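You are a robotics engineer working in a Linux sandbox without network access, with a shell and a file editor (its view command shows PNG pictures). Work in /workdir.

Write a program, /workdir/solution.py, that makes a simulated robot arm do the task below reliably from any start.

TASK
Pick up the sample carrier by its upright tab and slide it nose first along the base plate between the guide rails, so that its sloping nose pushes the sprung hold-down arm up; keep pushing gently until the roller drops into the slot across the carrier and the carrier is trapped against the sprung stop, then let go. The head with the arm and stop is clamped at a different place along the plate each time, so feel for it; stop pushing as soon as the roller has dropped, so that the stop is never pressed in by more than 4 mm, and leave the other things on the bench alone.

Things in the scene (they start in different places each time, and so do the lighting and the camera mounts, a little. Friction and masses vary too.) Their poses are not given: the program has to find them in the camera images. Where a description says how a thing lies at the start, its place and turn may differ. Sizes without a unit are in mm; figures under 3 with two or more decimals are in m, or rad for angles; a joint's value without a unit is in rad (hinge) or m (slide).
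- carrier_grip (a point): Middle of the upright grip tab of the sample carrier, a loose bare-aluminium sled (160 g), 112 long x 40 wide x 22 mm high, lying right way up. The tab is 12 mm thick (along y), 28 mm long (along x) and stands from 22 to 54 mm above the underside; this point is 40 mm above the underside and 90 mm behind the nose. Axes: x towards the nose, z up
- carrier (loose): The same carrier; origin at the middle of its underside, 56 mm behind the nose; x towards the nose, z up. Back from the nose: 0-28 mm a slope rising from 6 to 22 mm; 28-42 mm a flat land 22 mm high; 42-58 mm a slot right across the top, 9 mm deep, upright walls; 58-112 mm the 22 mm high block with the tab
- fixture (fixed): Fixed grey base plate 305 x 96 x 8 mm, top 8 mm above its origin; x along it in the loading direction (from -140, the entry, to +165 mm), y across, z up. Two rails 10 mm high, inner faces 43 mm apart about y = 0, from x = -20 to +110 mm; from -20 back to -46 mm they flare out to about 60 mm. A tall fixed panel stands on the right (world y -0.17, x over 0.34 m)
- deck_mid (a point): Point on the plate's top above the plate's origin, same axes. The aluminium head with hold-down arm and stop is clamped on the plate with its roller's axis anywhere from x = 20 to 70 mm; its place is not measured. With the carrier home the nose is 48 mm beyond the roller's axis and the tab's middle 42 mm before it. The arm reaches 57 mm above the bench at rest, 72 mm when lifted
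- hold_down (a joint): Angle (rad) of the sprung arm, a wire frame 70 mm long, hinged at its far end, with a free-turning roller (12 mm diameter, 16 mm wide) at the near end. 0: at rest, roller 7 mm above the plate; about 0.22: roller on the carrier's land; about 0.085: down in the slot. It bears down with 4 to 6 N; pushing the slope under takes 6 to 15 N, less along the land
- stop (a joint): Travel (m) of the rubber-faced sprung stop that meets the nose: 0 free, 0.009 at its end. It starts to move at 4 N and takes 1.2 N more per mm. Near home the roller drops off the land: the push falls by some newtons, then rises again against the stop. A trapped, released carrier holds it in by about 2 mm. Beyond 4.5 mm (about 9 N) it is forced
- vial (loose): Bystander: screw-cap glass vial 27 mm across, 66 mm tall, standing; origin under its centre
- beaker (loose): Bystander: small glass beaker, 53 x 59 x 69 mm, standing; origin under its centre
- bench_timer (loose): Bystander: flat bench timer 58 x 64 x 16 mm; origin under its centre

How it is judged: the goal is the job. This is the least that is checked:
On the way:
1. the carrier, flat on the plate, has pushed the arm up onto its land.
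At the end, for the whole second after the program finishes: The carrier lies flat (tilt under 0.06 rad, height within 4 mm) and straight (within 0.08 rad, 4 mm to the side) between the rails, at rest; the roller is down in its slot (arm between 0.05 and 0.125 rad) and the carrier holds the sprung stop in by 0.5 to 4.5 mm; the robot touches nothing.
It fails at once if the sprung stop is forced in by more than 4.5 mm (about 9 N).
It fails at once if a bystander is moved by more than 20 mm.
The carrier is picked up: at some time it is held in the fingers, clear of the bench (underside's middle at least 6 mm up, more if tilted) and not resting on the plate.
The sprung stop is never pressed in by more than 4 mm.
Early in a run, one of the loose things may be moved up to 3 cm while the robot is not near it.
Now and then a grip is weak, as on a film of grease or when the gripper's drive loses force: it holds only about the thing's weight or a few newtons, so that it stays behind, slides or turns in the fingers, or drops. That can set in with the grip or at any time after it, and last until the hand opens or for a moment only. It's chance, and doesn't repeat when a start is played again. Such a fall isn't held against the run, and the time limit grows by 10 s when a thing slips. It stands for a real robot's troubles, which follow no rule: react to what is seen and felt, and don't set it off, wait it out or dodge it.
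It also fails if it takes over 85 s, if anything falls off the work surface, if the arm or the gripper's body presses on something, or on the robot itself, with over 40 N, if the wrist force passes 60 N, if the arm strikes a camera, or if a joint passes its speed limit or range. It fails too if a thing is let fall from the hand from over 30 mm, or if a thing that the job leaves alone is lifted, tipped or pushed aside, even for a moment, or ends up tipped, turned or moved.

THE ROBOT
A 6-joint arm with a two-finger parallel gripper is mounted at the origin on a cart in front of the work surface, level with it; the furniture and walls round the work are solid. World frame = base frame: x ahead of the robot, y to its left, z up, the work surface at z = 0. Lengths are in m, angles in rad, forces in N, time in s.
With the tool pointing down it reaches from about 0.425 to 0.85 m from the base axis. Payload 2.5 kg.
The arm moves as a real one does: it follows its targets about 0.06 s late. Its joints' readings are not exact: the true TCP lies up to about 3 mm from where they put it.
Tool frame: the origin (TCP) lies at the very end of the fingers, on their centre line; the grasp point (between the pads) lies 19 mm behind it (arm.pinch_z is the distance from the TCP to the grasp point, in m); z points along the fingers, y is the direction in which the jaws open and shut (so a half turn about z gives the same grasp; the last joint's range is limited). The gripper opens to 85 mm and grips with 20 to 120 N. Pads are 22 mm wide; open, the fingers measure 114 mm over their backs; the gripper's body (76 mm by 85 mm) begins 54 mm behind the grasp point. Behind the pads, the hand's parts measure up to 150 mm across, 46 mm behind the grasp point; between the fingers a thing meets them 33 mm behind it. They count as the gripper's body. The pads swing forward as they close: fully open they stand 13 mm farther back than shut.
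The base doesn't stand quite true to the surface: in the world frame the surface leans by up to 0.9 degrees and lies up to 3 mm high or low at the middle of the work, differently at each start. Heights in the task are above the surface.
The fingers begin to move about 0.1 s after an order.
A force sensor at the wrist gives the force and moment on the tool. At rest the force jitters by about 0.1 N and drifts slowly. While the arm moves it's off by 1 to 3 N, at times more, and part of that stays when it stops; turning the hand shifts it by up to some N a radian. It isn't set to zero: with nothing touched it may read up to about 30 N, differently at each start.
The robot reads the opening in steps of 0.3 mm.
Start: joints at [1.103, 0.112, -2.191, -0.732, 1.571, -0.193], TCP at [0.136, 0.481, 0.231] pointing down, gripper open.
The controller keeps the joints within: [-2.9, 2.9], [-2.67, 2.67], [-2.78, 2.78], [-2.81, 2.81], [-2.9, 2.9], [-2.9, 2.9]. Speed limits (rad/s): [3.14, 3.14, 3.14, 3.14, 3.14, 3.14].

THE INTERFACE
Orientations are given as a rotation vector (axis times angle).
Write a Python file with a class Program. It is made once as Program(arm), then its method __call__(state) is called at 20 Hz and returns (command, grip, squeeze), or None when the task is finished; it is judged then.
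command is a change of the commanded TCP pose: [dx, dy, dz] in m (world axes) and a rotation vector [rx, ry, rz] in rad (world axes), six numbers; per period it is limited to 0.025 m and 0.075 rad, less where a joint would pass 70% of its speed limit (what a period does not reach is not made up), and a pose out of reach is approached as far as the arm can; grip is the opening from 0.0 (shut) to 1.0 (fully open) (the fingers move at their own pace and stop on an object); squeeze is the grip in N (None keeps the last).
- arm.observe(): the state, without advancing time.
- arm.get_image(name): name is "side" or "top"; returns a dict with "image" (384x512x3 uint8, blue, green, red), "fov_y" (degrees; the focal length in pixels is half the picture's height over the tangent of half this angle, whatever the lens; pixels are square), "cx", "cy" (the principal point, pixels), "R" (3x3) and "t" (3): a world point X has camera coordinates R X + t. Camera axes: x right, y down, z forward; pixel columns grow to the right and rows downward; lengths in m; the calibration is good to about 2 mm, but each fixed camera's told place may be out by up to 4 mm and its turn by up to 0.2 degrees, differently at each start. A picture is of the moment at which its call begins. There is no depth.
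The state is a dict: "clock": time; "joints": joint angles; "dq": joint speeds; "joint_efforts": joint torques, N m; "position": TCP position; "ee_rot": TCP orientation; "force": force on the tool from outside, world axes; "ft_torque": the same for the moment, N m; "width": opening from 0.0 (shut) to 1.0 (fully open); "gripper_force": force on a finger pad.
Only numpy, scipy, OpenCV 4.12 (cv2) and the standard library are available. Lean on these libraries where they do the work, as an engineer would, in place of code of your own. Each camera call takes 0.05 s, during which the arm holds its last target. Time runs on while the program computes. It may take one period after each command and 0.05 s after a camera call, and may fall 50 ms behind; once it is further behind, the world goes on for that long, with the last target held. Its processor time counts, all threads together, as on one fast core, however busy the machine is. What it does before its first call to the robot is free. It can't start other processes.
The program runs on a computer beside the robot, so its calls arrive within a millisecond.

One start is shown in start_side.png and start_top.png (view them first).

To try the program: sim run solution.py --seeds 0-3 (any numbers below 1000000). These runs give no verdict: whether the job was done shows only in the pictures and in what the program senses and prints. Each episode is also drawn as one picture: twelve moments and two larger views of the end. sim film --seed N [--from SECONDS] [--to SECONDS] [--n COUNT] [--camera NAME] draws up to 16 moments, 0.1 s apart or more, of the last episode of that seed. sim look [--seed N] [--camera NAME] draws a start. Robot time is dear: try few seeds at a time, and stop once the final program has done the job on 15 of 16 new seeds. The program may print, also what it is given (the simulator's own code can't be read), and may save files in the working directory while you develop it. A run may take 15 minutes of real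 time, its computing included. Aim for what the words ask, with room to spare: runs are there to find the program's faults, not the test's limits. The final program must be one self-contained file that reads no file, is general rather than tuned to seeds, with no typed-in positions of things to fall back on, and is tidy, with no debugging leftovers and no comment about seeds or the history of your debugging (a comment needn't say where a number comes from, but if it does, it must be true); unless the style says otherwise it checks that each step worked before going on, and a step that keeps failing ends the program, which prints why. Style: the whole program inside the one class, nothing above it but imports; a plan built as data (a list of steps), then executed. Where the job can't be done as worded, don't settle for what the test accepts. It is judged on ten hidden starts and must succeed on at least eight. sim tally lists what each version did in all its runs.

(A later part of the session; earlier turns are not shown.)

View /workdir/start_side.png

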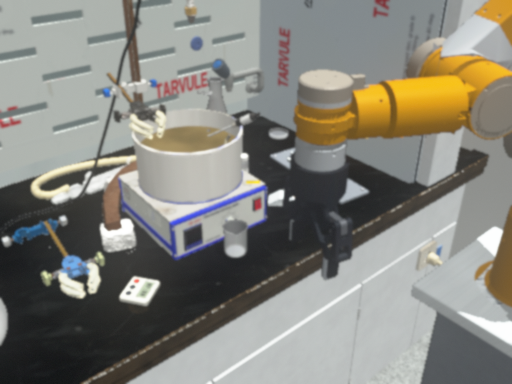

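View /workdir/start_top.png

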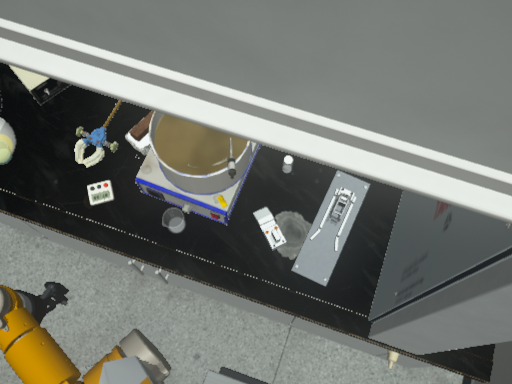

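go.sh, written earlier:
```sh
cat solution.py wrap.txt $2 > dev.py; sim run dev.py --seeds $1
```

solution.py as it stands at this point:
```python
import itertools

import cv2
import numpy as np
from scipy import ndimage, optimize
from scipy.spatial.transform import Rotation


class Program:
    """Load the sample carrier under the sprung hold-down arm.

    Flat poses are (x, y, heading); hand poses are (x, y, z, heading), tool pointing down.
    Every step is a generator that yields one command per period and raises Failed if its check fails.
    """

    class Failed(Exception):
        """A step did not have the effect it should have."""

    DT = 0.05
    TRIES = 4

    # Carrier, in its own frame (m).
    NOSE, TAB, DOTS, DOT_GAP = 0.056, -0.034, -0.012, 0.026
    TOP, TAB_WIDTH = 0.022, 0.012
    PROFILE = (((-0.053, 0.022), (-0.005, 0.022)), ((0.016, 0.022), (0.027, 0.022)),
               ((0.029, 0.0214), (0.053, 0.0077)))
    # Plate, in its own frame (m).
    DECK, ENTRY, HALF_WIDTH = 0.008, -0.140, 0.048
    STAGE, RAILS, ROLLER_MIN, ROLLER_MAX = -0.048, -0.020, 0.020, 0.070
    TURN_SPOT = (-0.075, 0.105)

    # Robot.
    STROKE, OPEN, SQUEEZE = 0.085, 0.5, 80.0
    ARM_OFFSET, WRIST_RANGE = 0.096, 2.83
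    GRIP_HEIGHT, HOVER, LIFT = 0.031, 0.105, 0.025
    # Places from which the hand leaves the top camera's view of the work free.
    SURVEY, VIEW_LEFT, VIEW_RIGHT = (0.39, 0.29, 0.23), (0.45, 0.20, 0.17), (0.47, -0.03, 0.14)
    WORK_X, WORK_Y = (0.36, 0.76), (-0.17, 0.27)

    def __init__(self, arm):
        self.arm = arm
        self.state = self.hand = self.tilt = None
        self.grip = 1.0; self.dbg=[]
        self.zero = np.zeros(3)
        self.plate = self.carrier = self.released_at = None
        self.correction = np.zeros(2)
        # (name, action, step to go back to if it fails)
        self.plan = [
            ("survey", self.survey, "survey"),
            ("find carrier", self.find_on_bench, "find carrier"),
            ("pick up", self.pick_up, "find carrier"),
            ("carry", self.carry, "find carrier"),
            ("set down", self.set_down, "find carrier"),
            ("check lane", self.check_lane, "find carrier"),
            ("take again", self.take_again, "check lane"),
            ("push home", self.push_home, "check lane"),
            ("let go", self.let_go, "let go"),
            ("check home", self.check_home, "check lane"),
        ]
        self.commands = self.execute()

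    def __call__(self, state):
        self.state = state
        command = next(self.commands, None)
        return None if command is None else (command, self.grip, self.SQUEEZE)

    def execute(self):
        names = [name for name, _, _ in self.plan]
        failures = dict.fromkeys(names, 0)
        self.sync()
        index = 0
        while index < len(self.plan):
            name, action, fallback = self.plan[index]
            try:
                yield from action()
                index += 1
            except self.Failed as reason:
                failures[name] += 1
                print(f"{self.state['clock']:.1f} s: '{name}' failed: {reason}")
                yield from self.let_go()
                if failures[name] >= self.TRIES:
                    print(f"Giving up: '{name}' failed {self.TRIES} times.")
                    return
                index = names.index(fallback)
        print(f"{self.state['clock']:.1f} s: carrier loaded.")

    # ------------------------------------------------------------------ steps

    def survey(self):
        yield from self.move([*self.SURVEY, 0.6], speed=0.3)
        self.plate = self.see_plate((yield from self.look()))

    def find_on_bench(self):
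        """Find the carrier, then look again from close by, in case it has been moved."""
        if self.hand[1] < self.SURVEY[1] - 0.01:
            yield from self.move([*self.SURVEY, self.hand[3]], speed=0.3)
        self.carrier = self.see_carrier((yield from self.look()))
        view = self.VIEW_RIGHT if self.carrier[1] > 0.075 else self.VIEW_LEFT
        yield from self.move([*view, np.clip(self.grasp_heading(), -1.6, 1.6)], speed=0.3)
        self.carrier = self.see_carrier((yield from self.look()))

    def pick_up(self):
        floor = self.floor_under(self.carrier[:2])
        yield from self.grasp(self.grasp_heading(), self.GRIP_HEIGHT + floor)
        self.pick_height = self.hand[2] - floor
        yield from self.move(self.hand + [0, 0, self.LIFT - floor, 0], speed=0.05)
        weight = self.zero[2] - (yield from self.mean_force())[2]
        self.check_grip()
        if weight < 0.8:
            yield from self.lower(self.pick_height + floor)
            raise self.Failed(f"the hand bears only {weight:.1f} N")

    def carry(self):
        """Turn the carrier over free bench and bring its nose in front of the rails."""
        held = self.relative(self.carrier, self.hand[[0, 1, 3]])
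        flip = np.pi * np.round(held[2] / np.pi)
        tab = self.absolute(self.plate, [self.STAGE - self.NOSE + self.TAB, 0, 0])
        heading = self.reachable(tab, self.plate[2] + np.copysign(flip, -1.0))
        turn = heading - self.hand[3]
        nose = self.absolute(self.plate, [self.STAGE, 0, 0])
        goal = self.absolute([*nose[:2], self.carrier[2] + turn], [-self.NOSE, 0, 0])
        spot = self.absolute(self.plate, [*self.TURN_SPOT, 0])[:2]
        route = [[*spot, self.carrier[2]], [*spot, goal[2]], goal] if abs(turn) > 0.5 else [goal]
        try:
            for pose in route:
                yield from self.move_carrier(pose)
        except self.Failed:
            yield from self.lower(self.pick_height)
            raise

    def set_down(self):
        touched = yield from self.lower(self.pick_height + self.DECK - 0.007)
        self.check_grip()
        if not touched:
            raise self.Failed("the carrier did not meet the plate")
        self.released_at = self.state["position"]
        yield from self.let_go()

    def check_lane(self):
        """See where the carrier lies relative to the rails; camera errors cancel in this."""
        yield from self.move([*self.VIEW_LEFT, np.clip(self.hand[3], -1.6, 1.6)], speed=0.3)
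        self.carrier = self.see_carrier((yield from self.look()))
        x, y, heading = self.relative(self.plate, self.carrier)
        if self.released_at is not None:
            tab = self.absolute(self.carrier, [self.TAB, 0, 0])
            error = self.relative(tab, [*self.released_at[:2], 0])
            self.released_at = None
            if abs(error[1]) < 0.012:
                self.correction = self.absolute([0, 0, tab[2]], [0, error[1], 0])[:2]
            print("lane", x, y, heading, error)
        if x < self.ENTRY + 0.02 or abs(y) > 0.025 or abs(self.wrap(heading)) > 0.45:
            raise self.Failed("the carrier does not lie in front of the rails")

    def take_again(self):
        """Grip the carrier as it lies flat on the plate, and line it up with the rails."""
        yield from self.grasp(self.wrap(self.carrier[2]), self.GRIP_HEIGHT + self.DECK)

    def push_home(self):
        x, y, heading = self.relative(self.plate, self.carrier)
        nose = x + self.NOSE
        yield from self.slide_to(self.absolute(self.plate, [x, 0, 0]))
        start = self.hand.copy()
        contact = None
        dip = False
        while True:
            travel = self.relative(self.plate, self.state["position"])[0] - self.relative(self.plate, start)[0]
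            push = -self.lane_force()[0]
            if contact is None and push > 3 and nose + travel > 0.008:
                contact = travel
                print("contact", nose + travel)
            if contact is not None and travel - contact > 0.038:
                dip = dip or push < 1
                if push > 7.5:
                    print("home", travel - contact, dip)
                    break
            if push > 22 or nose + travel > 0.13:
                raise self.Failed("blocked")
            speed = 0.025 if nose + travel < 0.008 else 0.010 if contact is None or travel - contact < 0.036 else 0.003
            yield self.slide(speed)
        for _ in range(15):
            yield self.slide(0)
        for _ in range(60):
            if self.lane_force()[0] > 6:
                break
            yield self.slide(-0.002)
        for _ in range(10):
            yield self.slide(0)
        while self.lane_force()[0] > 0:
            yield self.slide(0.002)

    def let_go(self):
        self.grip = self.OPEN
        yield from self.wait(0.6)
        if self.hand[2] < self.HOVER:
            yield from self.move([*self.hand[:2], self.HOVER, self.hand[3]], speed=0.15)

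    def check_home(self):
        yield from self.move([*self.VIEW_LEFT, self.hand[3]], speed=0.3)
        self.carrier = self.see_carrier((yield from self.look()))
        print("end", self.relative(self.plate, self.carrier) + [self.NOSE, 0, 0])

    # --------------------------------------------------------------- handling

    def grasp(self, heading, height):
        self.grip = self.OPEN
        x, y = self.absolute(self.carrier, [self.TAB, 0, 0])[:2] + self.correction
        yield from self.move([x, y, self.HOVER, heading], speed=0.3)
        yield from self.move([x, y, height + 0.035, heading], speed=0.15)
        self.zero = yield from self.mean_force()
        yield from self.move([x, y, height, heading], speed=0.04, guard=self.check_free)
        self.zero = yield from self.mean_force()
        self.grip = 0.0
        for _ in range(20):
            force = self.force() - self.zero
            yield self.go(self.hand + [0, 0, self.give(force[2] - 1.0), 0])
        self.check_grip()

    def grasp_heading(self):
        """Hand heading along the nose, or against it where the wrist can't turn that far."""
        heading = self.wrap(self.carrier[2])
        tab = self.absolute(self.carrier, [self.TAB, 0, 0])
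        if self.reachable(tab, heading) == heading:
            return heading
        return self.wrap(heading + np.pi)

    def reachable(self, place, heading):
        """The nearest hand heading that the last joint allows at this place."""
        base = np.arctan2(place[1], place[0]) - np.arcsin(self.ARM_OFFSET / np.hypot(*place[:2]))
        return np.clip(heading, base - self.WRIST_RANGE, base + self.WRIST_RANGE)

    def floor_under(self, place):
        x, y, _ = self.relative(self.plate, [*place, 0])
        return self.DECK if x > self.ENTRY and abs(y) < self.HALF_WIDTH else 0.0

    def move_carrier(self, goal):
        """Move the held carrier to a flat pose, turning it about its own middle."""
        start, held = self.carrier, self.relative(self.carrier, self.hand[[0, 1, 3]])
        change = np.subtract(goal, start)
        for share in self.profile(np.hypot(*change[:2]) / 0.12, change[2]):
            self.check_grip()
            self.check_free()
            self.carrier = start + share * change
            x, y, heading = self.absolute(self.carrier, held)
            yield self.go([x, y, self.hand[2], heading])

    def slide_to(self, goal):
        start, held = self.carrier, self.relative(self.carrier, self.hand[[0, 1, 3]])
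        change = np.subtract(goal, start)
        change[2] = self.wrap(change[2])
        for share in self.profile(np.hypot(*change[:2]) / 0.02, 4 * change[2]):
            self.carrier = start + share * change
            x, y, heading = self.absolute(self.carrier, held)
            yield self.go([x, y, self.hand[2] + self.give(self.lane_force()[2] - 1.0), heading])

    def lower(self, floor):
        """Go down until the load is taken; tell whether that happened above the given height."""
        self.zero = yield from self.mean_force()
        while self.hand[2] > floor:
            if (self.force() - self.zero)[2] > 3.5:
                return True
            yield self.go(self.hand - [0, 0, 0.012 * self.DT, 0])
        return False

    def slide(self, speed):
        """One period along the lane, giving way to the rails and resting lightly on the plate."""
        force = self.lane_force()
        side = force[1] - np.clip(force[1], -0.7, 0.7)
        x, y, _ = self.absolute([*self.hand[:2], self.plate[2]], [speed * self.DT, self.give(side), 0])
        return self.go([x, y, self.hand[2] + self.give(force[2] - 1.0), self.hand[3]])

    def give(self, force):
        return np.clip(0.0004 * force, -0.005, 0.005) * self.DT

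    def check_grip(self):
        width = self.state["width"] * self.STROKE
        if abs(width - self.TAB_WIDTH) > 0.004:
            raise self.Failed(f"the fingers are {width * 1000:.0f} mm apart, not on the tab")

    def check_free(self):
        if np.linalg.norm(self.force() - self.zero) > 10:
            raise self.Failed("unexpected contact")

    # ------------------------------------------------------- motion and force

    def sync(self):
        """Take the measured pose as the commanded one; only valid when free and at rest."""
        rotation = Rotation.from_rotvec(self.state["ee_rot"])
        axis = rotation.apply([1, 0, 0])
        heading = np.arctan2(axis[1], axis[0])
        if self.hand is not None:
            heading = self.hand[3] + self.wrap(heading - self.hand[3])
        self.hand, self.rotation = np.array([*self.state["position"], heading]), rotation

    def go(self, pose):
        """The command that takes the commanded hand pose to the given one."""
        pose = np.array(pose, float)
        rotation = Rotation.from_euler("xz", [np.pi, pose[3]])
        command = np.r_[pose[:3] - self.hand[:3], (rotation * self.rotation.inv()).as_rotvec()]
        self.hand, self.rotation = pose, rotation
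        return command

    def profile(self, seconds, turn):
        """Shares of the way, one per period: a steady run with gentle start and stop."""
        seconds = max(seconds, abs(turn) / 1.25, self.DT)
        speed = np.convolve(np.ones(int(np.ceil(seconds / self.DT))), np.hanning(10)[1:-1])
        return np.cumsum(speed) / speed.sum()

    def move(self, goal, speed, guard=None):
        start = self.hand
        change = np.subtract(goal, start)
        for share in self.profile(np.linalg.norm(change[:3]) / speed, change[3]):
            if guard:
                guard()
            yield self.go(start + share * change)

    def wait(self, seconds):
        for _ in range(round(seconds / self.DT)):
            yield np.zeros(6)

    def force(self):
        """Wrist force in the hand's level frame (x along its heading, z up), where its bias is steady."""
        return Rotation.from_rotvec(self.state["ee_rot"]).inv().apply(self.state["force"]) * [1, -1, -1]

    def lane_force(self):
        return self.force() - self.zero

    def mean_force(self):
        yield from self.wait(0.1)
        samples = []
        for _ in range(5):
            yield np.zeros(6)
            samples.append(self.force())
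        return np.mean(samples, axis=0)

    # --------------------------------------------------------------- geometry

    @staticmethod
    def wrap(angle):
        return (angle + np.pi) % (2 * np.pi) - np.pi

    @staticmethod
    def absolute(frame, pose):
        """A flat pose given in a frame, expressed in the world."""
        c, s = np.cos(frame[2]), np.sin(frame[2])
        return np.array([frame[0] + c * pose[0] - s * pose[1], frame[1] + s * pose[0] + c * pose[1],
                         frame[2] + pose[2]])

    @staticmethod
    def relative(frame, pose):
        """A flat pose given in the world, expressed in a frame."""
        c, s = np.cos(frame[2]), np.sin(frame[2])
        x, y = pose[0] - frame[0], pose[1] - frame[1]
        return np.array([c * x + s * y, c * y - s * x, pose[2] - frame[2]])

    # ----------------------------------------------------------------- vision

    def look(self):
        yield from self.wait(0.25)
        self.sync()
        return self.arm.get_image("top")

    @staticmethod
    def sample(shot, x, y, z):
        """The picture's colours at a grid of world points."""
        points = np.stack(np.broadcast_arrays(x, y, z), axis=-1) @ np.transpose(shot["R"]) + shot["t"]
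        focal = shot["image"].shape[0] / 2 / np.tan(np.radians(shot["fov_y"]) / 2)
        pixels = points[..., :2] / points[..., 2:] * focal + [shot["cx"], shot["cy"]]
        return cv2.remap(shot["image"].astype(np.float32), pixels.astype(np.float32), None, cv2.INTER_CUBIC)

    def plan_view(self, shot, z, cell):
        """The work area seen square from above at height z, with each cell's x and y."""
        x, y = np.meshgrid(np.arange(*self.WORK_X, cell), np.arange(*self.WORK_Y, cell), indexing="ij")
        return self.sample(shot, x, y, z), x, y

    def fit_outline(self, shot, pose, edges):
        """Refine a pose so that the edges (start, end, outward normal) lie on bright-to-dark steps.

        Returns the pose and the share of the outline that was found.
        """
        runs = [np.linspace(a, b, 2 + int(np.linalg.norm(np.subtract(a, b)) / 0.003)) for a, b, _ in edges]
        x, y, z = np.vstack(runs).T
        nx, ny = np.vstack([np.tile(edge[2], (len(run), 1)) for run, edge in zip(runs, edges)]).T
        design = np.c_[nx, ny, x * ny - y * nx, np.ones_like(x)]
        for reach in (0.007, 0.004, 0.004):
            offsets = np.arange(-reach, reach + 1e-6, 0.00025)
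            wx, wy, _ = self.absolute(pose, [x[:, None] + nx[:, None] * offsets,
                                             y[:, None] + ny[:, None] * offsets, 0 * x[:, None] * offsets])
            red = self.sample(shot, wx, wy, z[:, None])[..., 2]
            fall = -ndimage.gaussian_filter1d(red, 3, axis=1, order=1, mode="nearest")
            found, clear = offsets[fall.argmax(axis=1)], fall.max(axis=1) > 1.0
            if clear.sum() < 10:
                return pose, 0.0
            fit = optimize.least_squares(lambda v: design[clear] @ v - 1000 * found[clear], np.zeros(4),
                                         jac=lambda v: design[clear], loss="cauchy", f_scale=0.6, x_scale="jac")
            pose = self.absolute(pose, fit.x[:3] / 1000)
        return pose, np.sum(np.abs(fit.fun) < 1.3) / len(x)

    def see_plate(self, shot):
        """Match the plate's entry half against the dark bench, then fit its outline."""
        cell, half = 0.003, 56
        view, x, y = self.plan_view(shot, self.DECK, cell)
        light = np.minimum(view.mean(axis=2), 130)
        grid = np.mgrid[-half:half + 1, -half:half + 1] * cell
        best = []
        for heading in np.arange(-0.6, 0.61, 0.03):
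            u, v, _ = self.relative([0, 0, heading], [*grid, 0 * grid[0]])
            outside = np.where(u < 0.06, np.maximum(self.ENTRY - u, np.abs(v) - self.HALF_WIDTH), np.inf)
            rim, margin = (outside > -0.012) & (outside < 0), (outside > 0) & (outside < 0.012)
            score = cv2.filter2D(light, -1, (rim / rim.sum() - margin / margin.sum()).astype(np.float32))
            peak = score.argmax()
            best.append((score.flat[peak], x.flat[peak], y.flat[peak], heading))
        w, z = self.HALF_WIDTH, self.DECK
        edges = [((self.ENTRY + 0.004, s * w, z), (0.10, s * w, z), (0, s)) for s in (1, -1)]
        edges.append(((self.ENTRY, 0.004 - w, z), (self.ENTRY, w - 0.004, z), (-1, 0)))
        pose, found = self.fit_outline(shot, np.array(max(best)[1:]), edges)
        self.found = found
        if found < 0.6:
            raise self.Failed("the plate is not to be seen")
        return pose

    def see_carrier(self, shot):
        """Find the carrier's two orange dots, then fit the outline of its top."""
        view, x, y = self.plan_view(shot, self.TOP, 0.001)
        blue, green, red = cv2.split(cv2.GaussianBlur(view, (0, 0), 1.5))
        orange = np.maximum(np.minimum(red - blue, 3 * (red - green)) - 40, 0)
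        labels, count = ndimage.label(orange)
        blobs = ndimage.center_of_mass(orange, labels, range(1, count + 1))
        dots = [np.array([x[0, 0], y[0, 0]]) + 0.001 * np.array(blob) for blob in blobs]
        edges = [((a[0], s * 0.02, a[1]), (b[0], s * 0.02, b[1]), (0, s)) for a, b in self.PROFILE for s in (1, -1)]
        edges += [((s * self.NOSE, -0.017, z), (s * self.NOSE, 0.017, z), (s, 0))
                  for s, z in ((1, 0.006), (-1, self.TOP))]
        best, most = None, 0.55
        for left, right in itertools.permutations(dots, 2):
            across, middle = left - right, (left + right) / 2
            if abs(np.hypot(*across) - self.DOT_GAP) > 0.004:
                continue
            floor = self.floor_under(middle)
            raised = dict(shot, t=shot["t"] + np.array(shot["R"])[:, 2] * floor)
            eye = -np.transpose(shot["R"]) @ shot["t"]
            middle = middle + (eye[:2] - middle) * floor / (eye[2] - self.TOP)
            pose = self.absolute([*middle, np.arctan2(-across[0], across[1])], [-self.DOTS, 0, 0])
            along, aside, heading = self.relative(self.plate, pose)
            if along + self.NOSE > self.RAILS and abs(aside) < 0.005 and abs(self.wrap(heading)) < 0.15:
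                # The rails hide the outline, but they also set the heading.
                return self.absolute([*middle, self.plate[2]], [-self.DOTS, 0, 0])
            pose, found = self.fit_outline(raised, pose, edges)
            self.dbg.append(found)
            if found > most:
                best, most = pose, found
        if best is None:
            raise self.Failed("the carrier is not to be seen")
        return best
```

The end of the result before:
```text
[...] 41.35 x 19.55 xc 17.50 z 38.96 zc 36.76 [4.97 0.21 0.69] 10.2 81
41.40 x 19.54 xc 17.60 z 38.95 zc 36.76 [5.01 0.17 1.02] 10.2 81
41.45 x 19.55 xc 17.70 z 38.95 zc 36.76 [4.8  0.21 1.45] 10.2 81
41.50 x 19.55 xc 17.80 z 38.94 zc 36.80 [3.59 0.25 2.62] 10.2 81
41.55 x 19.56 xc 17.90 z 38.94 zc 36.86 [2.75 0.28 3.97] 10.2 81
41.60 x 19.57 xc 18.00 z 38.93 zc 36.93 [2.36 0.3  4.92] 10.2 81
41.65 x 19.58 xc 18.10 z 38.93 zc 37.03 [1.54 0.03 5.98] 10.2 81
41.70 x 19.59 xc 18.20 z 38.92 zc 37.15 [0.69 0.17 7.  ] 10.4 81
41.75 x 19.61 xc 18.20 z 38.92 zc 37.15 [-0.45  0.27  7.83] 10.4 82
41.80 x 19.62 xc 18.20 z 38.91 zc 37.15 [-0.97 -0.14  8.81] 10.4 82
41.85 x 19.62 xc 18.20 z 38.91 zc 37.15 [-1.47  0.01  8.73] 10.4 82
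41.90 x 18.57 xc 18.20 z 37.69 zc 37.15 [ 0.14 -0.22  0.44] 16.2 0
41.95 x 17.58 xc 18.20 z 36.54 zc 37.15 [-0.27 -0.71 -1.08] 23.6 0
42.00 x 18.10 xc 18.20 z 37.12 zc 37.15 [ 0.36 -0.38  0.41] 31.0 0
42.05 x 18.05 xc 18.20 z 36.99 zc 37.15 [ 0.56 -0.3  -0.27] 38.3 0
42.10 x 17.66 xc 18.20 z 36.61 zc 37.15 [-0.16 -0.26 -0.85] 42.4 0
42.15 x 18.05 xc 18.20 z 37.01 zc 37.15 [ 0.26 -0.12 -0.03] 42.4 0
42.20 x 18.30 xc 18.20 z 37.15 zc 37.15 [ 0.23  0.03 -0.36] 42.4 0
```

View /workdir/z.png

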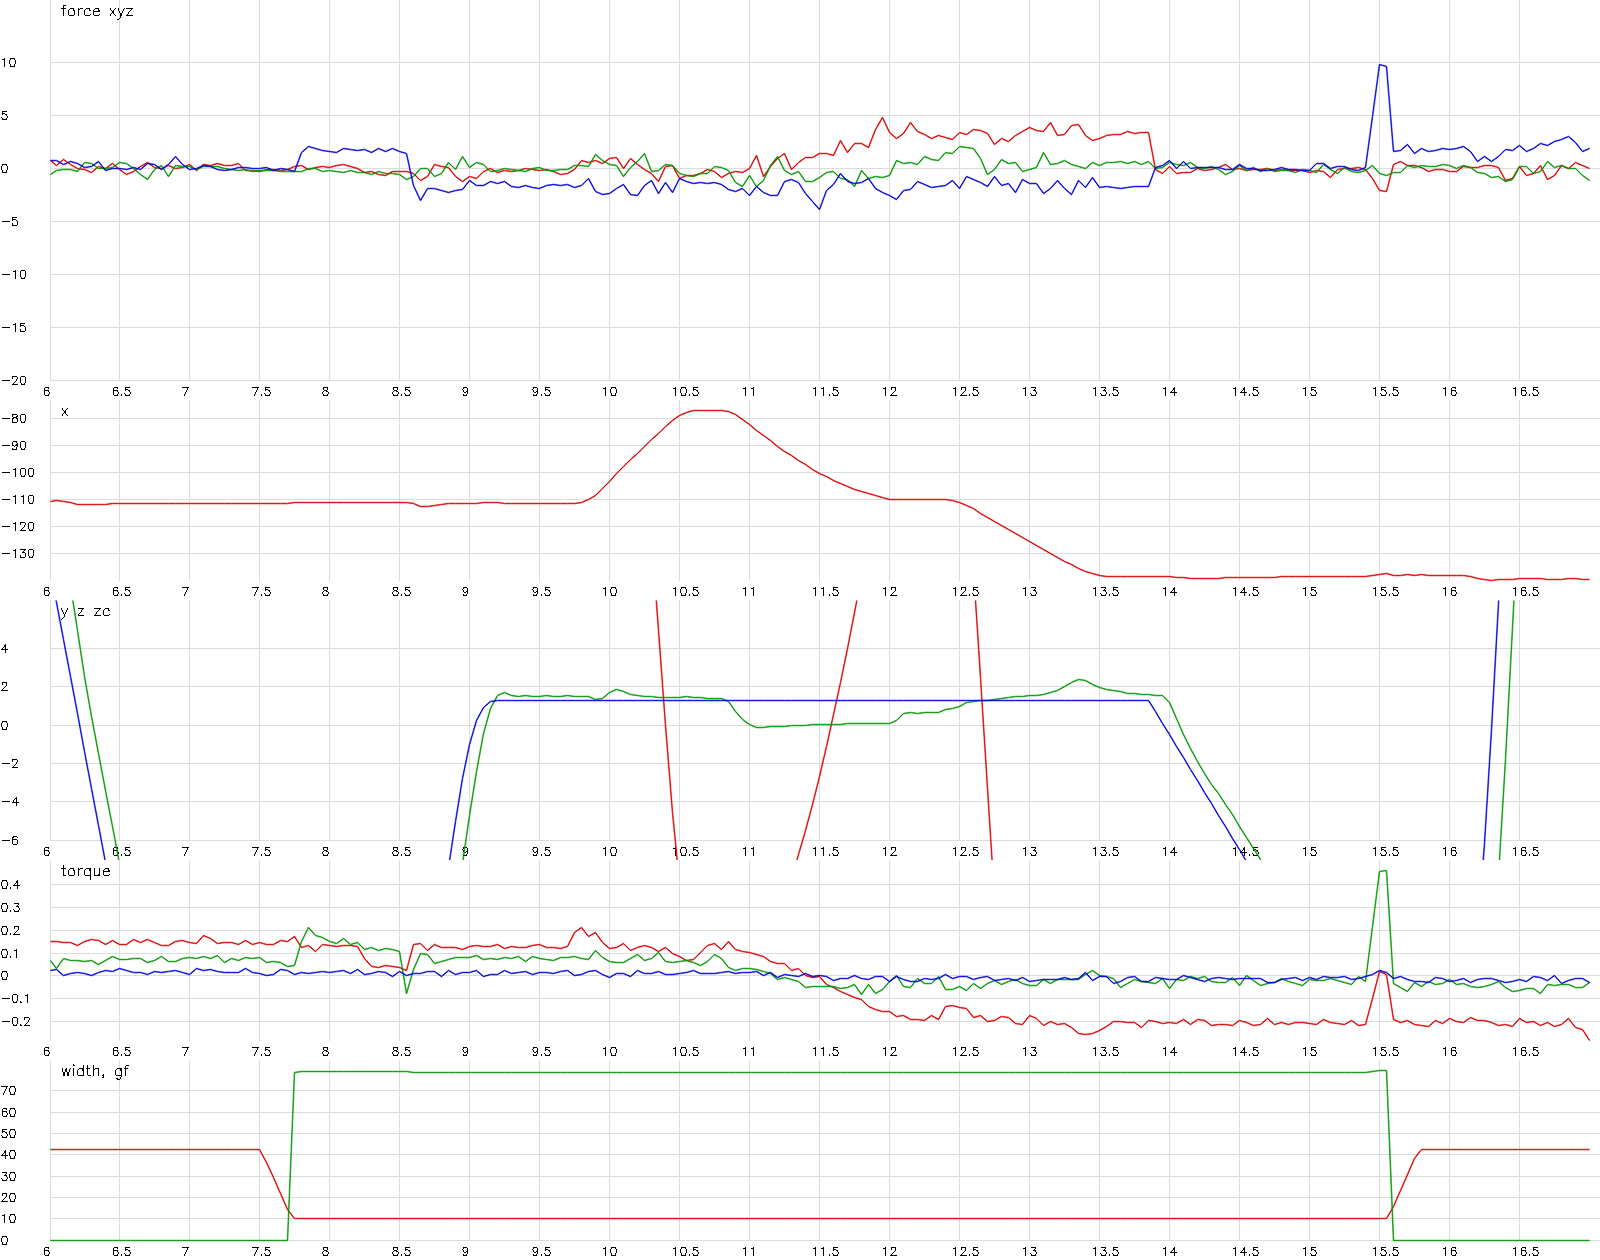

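```bash
cd /workdir; python3 - <<'E'
s=open('solution.py').read()
a=s.index("    def survey(self):");b=s.index("    # ------------------------------------------------------- motion and force")
new='''    def survey(self):
        yield from self.move([*self.SURVEY, 0.6], speed=0.3)
        self.plate = self.see_plate((yield from self.look()))

    def find_on_bench(self):
        """Find the carrier, then look again from close by, in case it has been moved."""
        if self.hand[1] < self.SURVEY[1] - 0.01:
            yield from self.view_from(self.SURVEY, self.hand[3])
        else:
            self.carrier = self.see_carrier((yield from self.look()))
        place = self.VIEW_RIGHT if self.carrier[1] > 0.075 else self.VIEW_LEFT
        yield from self.view_from(place, self.grasp_heading())

    def pick_up(self):
        floor = self.floor_under(self.absolute(self.carrier, [self.TAB, 0, 0]), margin=0.02)
        yield from self.grasp(self.grasp_heading(), self.GRIP_HEIGHT + floor)
        self.picked_heading = self.carrier[2]
        self.rest_height = self.hand[2] - floor
        yield from self.move(self.hand + [0, 0, self.LIFT - floor, 0], speed=0.05)
        weight = self.zero[2] - (yield from self.mean_force())[2]
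        print("weight", weight)
        self.check_grip()
        if weight < 0.5:
            raise self.Failed(f"the hand bears only {weight:.1f} N")

    def carry(self):
        """Turn the carrier over free bench and bring its nose in front of the rails.

        What the wrist can't turn is left for the second grip.
        """
        nose = self.absolute(self.plate, [self.STAGE, 0, 0])
        tab = self.absolute(nose, [self.TAB - self.NOSE, 0, 0])
        backwards = np.cos(self.hand[3] - self.carrier[2]) < 0
        turn = self.reachable(tab, self.plate[2] - np.pi * backwards) - self.hand[3]
        goal = self.absolute([*nose[:2], self.carrier[2] + turn], [-self.NOSE, 0, 0])
        spot = self.absolute(self.plate, [*self.TURN_SPOT, 0])[:2]
        if abs(turn) > 0.5:
            yield from self.move_carrier([*spot, self.carrier[2]], speed=0.12)
            yield from self.move_carrier([*spot, goal[2]], speed=0.12)
        yield from self.move_carrier(goal, speed=0.07)

    def set_down(self):
        if not (yield from self.lower(self.rest_height + self.DECK - 0.012)):
            raise self.Failed("the carrier did not meet the plate")
        self.released_at = self.state["position"]
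        yield from self.let_go()

    def check_lane(self):
        """See where the carrier lies relative to the rails; camera errors cancel in this."""
        released_at, self.released_at = self.released_at, None
        yield from self.view_from(self.VIEW_LEFT, self.hand[3])
        x, y, heading = self.relative(self.plate, self.carrier)
        print("lane", np.round([x, y, heading], 4))
        if x < self.ENTRY + 0.015 or abs(y) > 0.025 or abs(self.wrap(heading)) > 0.45:
            raise self.Failed("the carrier does not lie in front of the rails")
        if released_at is not None:
            self.learn_correction(released_at)

    def take_again(self):
        """Grip the carrier as it lies flat on the plate, and line it up with the rails."""
        yield from self.grasp(self.wrap(self.carrier[2]), self.GRIP_HEIGHT + self.DECK)
        nose = self.relative(self.plate, self.absolute(self.carrier, [self.NOSE, 0, 0]))[0]
        goal = self.absolute(self.plate, [nose - self.NOSE, 0, 0])
        goal[2] = self.carrier[2] + self.wrap(goal[2] - self.carrier[2])
        yield from self.move_carrier(goal, speed=0.02, resting=True)
        self.nose_ahead = nose - self.relative(self.plate, self.hand)[0]

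    def push_home(self):
        """Push under the roller. A carrier left near it by an earlier try is first drawn back, if it comes."""
        self.roller = None
        if self.nose() > self.CLEAR and not (yield from self.draw_back()):
            yield from self.seat()
        else:
            yield from self.find_roller()
            yield from self.pass_roller()
        yield self.slide(-0.006)
        for _ in range(4):
            yield self.slide(0)

    def let_go(self):
        self.grip = self.OPEN
        yield from self.wait(0.5)
        if self.hand[2] < self.HOVER:
            yield from self.move([*self.hand[:2], self.HOVER, self.hand[3]], speed=0.15)

    def check_home(self):
        """The released carrier must lie in the lane, as far in as the roller's felt place says."""
        yield from self.view_from(self.VIEW_LEFT, self.hand[3])
        x, y, _ = self.relative(self.plate, self.carrier)
        error = x + self.NOSE - self.roller - self.HOME
        print("end", np.round([x + self.NOSE, y, error], 4))
        if abs(y) > 0.004 or abs(error) > 0.0025:
            raise self.Failed(f"the carrier is {error * 1000:+.1f} mm from home, {y * 1000:+.1f} mm aside")

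    # ---------------------------------------------------------------- pushing

    def find_roller(self):
        """Slide in until the slope meets the roller and keeps bearing on it."""
        touch = None
        while touch is None or self.nose() < touch + 0.006:
            nose, push = self.nose(), self.push()
            if push > self.SLOPE_LIMIT:
                raise self.Failed("the carrier is blocked")
            if push < self.TOUCH - 1.2:
                touch = None
            elif touch is None and push > self.TOUCH and nose > self.CLEAR:
                touch = nose
            if touch is None and nose > self.ROLLER_MAX + 0.008:
                raise self.Failed("the roller was not felt")
            yield self.slide(0.03 if nose < self.CLEAR - 0.003 else 0.012)
        self.roller = touch

    def pass_roller(self):
        """Push up the slope and along the land, then creep until the push has dipped and risen again."""
        dipped = False
        while True:
            depth, push = self.nose() - self.roller, self.push()
            if depth < 0.022 and push < self.TOUCH - 1.2:
                raise self.Failed("the push fell away on the slope")
            if depth < 0.035 and push > self.SLOPE_LIMIT:
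                raise self.Failed("the carrier is blocked")
            if depth > self.HOME + 0.004:
                raise self.Failed("the stop was not felt")
            dipped = dipped or push < self.DIP
            if depth >= 0.035 and push > self.SEATED:
                break
            yield self.slide(0.012 if depth < 0.038 else 0.003)
        print("home", round(self.roller, 4), round(depth, 4), dipped)
        if not dipped or depth < self.HOME - 0.003:
            raise self.Failed("the push rose before the roller dropped")

    def draw_back(self):
        """Pull the carrier clear of the roller; tell whether it came or is caught by the slot."""
        start = self.nose()
        while self.nose() > self.CLEAR - 0.005:
            moved = start - self.nose()
            if -self.push() > (self.SEATED if moved < 0.004 else self.SLOPE_LIMIT):
                if moved < 0.004:
                    return False
                raise self.Failed("the carrier is jammed")
            yield self.slide(-0.003 if moved < 0.004 else -0.03)
        for _ in range(6):
            yield self.slide(0)
        return True

    def seat(self):
        """With the roller already at the slot, creep on until the stop bears."""
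        start = self.nose()
        while self.push() < self.SEATED:
            if self.nose() > start + 0.007:
                raise self.Failed("the stop was not felt")
            yield self.slide(0.003)
        self.roller = self.nose() - self.HOME

    def slide(self, speed):
        """One period along the lane, giving way to the rails and resting lightly on the plate."""
        self.check_grip()
        _, side, up = self.force() - self.zero
        side -= np.clip(side, -0.7, 0.7)
        x, y, _ = self.absolute([*self.hand[:2], self.plate[2]], [speed * self.DT, self.give(side), 0])
        return self.go([x, y, self.hand[2] + self.give(up - self.REST), self.hand[3]])

    def give(self, force):
        """How far to yield to a force in one period."""
        return np.clip(0.0004 * force, -0.005, 0.005) * self.DT

    def nose(self):
        """The held carrier's nose along the plate."""
        return self.relative(self.plate, self.state["position"])[0] + self.nose_ahead

    def push(self):
        return self.zero[0] - self.force()[0]

    # --------------------------------------------------------------- handling

    def view_from(self, place, heading):
        yield from self.move([*place, np.clip(heading, -1.6, 1.6)], speed=0.3)
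        self.carrier = self.see_carrier((yield from self.look()))

    def learn_correction(self, released_at):
        """Compare where the tab was let go with where it is seen, to correct later grips.

        The jaws centre the tab sideways only: lengthwise, the miss of the first grip is still in it.
        """
        tab = self.absolute(self.carrier, [self.TAB, 0, 0])
        miss = self.relative(tab, [*released_at[:2], 0])[:2]
        print("miss", miss.round(4), self.picked_heading)
        if abs(miss[1]) > 0.012 or abs(miss[0]) > 0.02:
            return
        now, then = tab[2], self.picked_heading
        effect = [[np.cos(now) - np.cos(then), np.sin(now) - np.sin(then)], [-np.sin(now), np.cos(now)]]
        trust = np.array([0.3, 1.0])
        seen = np.vstack([np.array(effect) * trust[:, None], 0.12 * np.eye(2)])
        residual = miss - np.array(effect) @ self.correction
        self.correction = self.correction + np.linalg.lstsq(seen, np.r_[residual * trust, 0, 0], rcond=None)[0]
        print("corr", self.correction.round(4))

    def grasp(self, heading, height):
        self.grip = self.OPEN
        x, y = self.absolute(self.carrier, [self.TAB, 0, 0])[:2] + self.correction
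        yield from self.move([x, y, self.HOVER, heading], speed=0.3)
        yield from self.move([x, y, height + 0.04, heading], speed=0.15)
        self.zero = self.force()
        yield from self.move([x, y, height, heading], speed=0.04, guard=self.check_free)
        self.zero = yield from self.mean_force()
        self.grip = 0.0
        for _ in range(14):
            yield self.go(self.hand + [0, 0, self.give((self.force() - self.zero)[2] - self.REST), 0])
        self.check_grip()

    def grasp_heading(self):
        """Hand heading along the nose, or against it where the wrist can't turn that far."""
        heading = self.wrap(self.carrier[2])
        tab = self.absolute(self.carrier, [self.TAB, 0, 0])
        return heading if self.reachable(tab, heading) == heading else self.wrap(heading + np.pi)

    def reachable(self, place, heading):
        """The nearest hand heading that the last joint allows at this place."""
        base = np.arctan2(place[1], place[0]) - np.arcsin(self.ARM_OFFSET / np.hypot(*place[:2]))
        return np.clip(heading, base - self.WRIST_RANGE, base + self.WRIST_RANGE)

    def floor_under(self, place, margin=0.0):
        x, y, _ = self.relative(self.plate, [*place[:2], 0])
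        return self.DECK if x > self.ENTRY - margin and abs(y) < self.HALF_WIDTH + margin else 0.0

    def move_carrier(self, goal, speed, resting=False):
        """Move the held carrier to a flat pose, turning it about its own middle."""
        start, held = self.carrier, self.relative(self.carrier, self.hand[[0, 1, 3]])
        change = np.subtract(goal, start)
        for share in self.profile(np.hypot(*change[:2]) / speed, change[2] * (4 if resting else 1)):
            self.check_grip()
            z = self.hand[2]
            if resting:
                z += self.give((self.force() - self.zero)[2] - self.REST)
            else:
                self.check_free()
            self.carrier = start + share * change
            x, y, heading = self.absolute(self.carrier, held)
            yield self.go([x, y, z, heading])

    def lower(self, floor):
        """Go down until the load is taken; tell whether that happened above the given height."""
        self.zero = yield from self.mean_force()
        while self.hand[2] > floor:
            if (self.force() - self.zero)[2] > 3.5:
                return True
            yield self.go(self.hand - [0, 0, 0.012 * self.DT, 0])
        return False

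    def put_back(self):
        """After a failure with the carrier in the air: lower it if it is still there, then let go."""
        if self.holds_tab():
            yield from self.lower(self.rest_height - 0.003)
        yield from self.let_go()

    def holds_tab(self):
        return abs(self.state["width"] * self.STROKE - self.TAB_WIDTH) < 0.005

    def check_grip(self):
        if not self.holds_tab():
            raise self.Failed("the tab is not between the fingers")
        if self.state["gripper_force"] < 0.25 * self.SQUEEZE:
            raise self.Failed("the grip is weak")

    def check_free(self):
        """Fail on a sudden force; slow changes are the sensor's own and are followed."""
        change = self.force() - self.zero
        self.zero = self.zero + 0.1 * change
        if np.linalg.norm(change) > 8:
            raise self.Failed("unexpected contact")

'''
s=s[:a]+new+s[b:]
a=s.index("    def __init__");b=s.index("    def __call__")
s=s[:a]+'''    def __init__(self, arm):
        self.arm = arm
        self.state = None
        self.hand = self.rotation = None  # commanded pose
        self.grip = 1.0
        self.zero = np.zeros(3)  # force reading with nothing touched
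        self.correction = np.zeros(2)  # from the camera's x, y to the robot's
        self.plate = self.carrier = self.roller = self.nose_ahead = None
        self.picked_heading = self.rest_height = self.released_at = None
        self.dbg = []
        # Name, action; and if it fails: how to get free, which step to go on from.
        self.plan = [
            ("survey", self.survey, self.let_go, "survey"),
            ("find carrier", self.find_on_bench, self.let_go, "find carrier"),
            ("grip tab", self.grip_tab, self.let_go, "find carrier"),
            ("lift", self.lift, self.put_back, "find carrier"),
            ("carry", self.carry, self.put_back, "find carrier"),
            ("set down", self.set_down, self.let_go, "find carrier"),
            ("check lane", self.check_lane, self.let_go, "find carrier"),
            ("grip again", self.take_again, self.let_go, "check lane"),
            ("push home", self.push_home, self.let_go, "check lane"),
            ("let go", self.let_go, self.let_go, "let go"),
            ("check home", self.check_home, self.let_go, "check lane"),
        ]
        self.commands = self.execute()

'''+s[b:]
s=s.replace("for name, _, _ in self.plan","for name, *_ in self.plan").replace("name, action, fallback =","name, action, get_free, fallback =").replace("""                yield from self.let_go()
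                if failures""","""                yield from get_free()
                if failures""")
s=s.replace("def pick_up(self)","def grip_tab(self)").replace("""        yield from self.move(self.hand + [0, 0, self.LIFT - floor, 0], speed=0.05)
""","""
    def lift(self):
        yield from self.move([*self.hand[:2], self.rest_height + self.LIFT, self.hand[3]], speed=0.05)
""")
s=s.replace("""    STAGE, RAILS, ROLLER_MIN, ROLLER_MAX = -0.048, -0.020, 0.020, 0.070
    TURN_SPOT = (-0.075, 0.105)
""","""    STAGE, RAILS, CLEAR = -0.048, -0.020, 0.012  # nose: set down, in the rails, short of any roller
    ROLLER_MAX, HOME = 0.070, 0.048
    TURN_SPOT = (-0.085, 0.105)
    # Forces (N).
    REST, TOUCH, SLOPE_LIMIT, DIP, SEATED = 1.0, 3.5, 22.0, 1.0, 7.5
""")
s=s.replace('''    def lane_force(self):
        return self.force() - self.zero

''','')
open('solution.py','w').write(s)
E
sh go.sh 1-4
```

```text
seed 1: ran (45.65 s)
  peaks (forces smoothed over 0.04 s; joint_speed as a share of its limit): {'wrist_N': 13.04, 'joint_speed': 0.46}
  printed:
    weight 1.6385382512256603
    lane [-0.1083  0.0028  0.    ]
    miss [ 0.004  -0.0025] 1.9777711021793694
    corr [ 0.0015 -0.0023]
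    24.6 s: 'push home' failed: the grip is weak
    lane [-0.0584 -0.0004  0.    ]
    home 0.0386 0.0471 True
    end [ 0.0849 -0.0002 -0.0017]
    44.3 s: carrier loaded.
    log 0.6067 survey@0.0 find carrier@1.7 grip tab@3.9 lift@7.8 carry@9.0 set down@13.7 check lane@16.6 grip again@18.2 push home@23.0 check lane@25.9 grip again@27.4 push home@32.1 let go@41.4 check home@42.7
seed 2: ran (39.3 s)
  peaks (forces smoothed over 0.04 s; joint_speed as a share of its limit): {'wrist_N': 14.07, 'joint_speed': 0.41}
  printed:
    weight 1.8056649587791611
    lane [-0.098  -0.0004 -0.0036]
    miss [-0.0057  0.0002] -1.6310607467564804
    corr [-0.0053  0.001 ]
    home 0.0516 0.0473 True
    end [ 0.0998 -0.0004  0.0003]
    38.0 s: carrier loaded.
    log 0.5971 survey@0.0 find carrier@1.7 grip tab@4.5 lift@8.7 carry@9.9 set down@14.6 check lane@17.9 grip again@19.1 push home@23.5 let go@35.1 check home@36.5
seed 3: ran (38.1 s)
  peaks (forces smoothed over 0.04 s; joint_speed as a share of its limit): {'wrist_N': 15.76, 'joint_speed': 0.41}
  printed:
    weight 1.3391019503115742
    lane [-0.1067 -0.0054  0.0039]
    miss [0.0034 0.005 ] -1.7275371477762707
    corr [-0.0013  0.0049]
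    home 0.0259 0.0474 True
    end [ 0.0744 -0.0001  0.0004]
    36.8 s: carrier loaded.
    log 0.6108 survey@0.0 find carrier@1.7 grip tab@4.5 lift@8.5 carry@9.7 set down@13.9 check lane@17.1 grip again@18.8 push home@23.8 let go@33.8 check home@35.0
seed 4: ran (54.95 s)
  peaks (forces smoothed over 0.04 s; joint_speed as a share of its limit): {'wrist_N': 15.19, 'joint_speed': 0.45}
  printed:
    weight 1.993602705676306
    lane [-0.1087 -0.0657 -0.0976]
    19.5 s: 'check lane' failed: the carrier does not lie in front of the rails
    weight 1.851210865764703
    lane [-0.1015 -0.0031 -0.0205]
    miss [-0.0023  0.0026] -0.27064110108764877
    corr [0.0004 0.0025]
    home 0.0524 0.0471 True
    end [ 0.0996 -0.     -0.0008]
    53.6 s: carrier loaded.
    log 0.5874 survey@0.0 find carrier@1.7 grip tab@3.8 lift@7.8 carry@9.1 set down@14.8 check lane@17.6 find carrier@20.1 grip tab@22.9 lift@27.3 carry@28.4 set down@29.6 check lane@32.6 grip again@34.1 push home@38.9 let go@50.6 check home@52.0
seed 1 drawn, picture: /workdir/pics/film_18_1.png
seed 2 drawn, picture: /workdir/pics/film_18_2.png
seed 3 drawn, picture: /workdir/pics/film_18_3.png
seed 4 drawn, picture: /workdir/pics/film_18_4.png
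4 run
```

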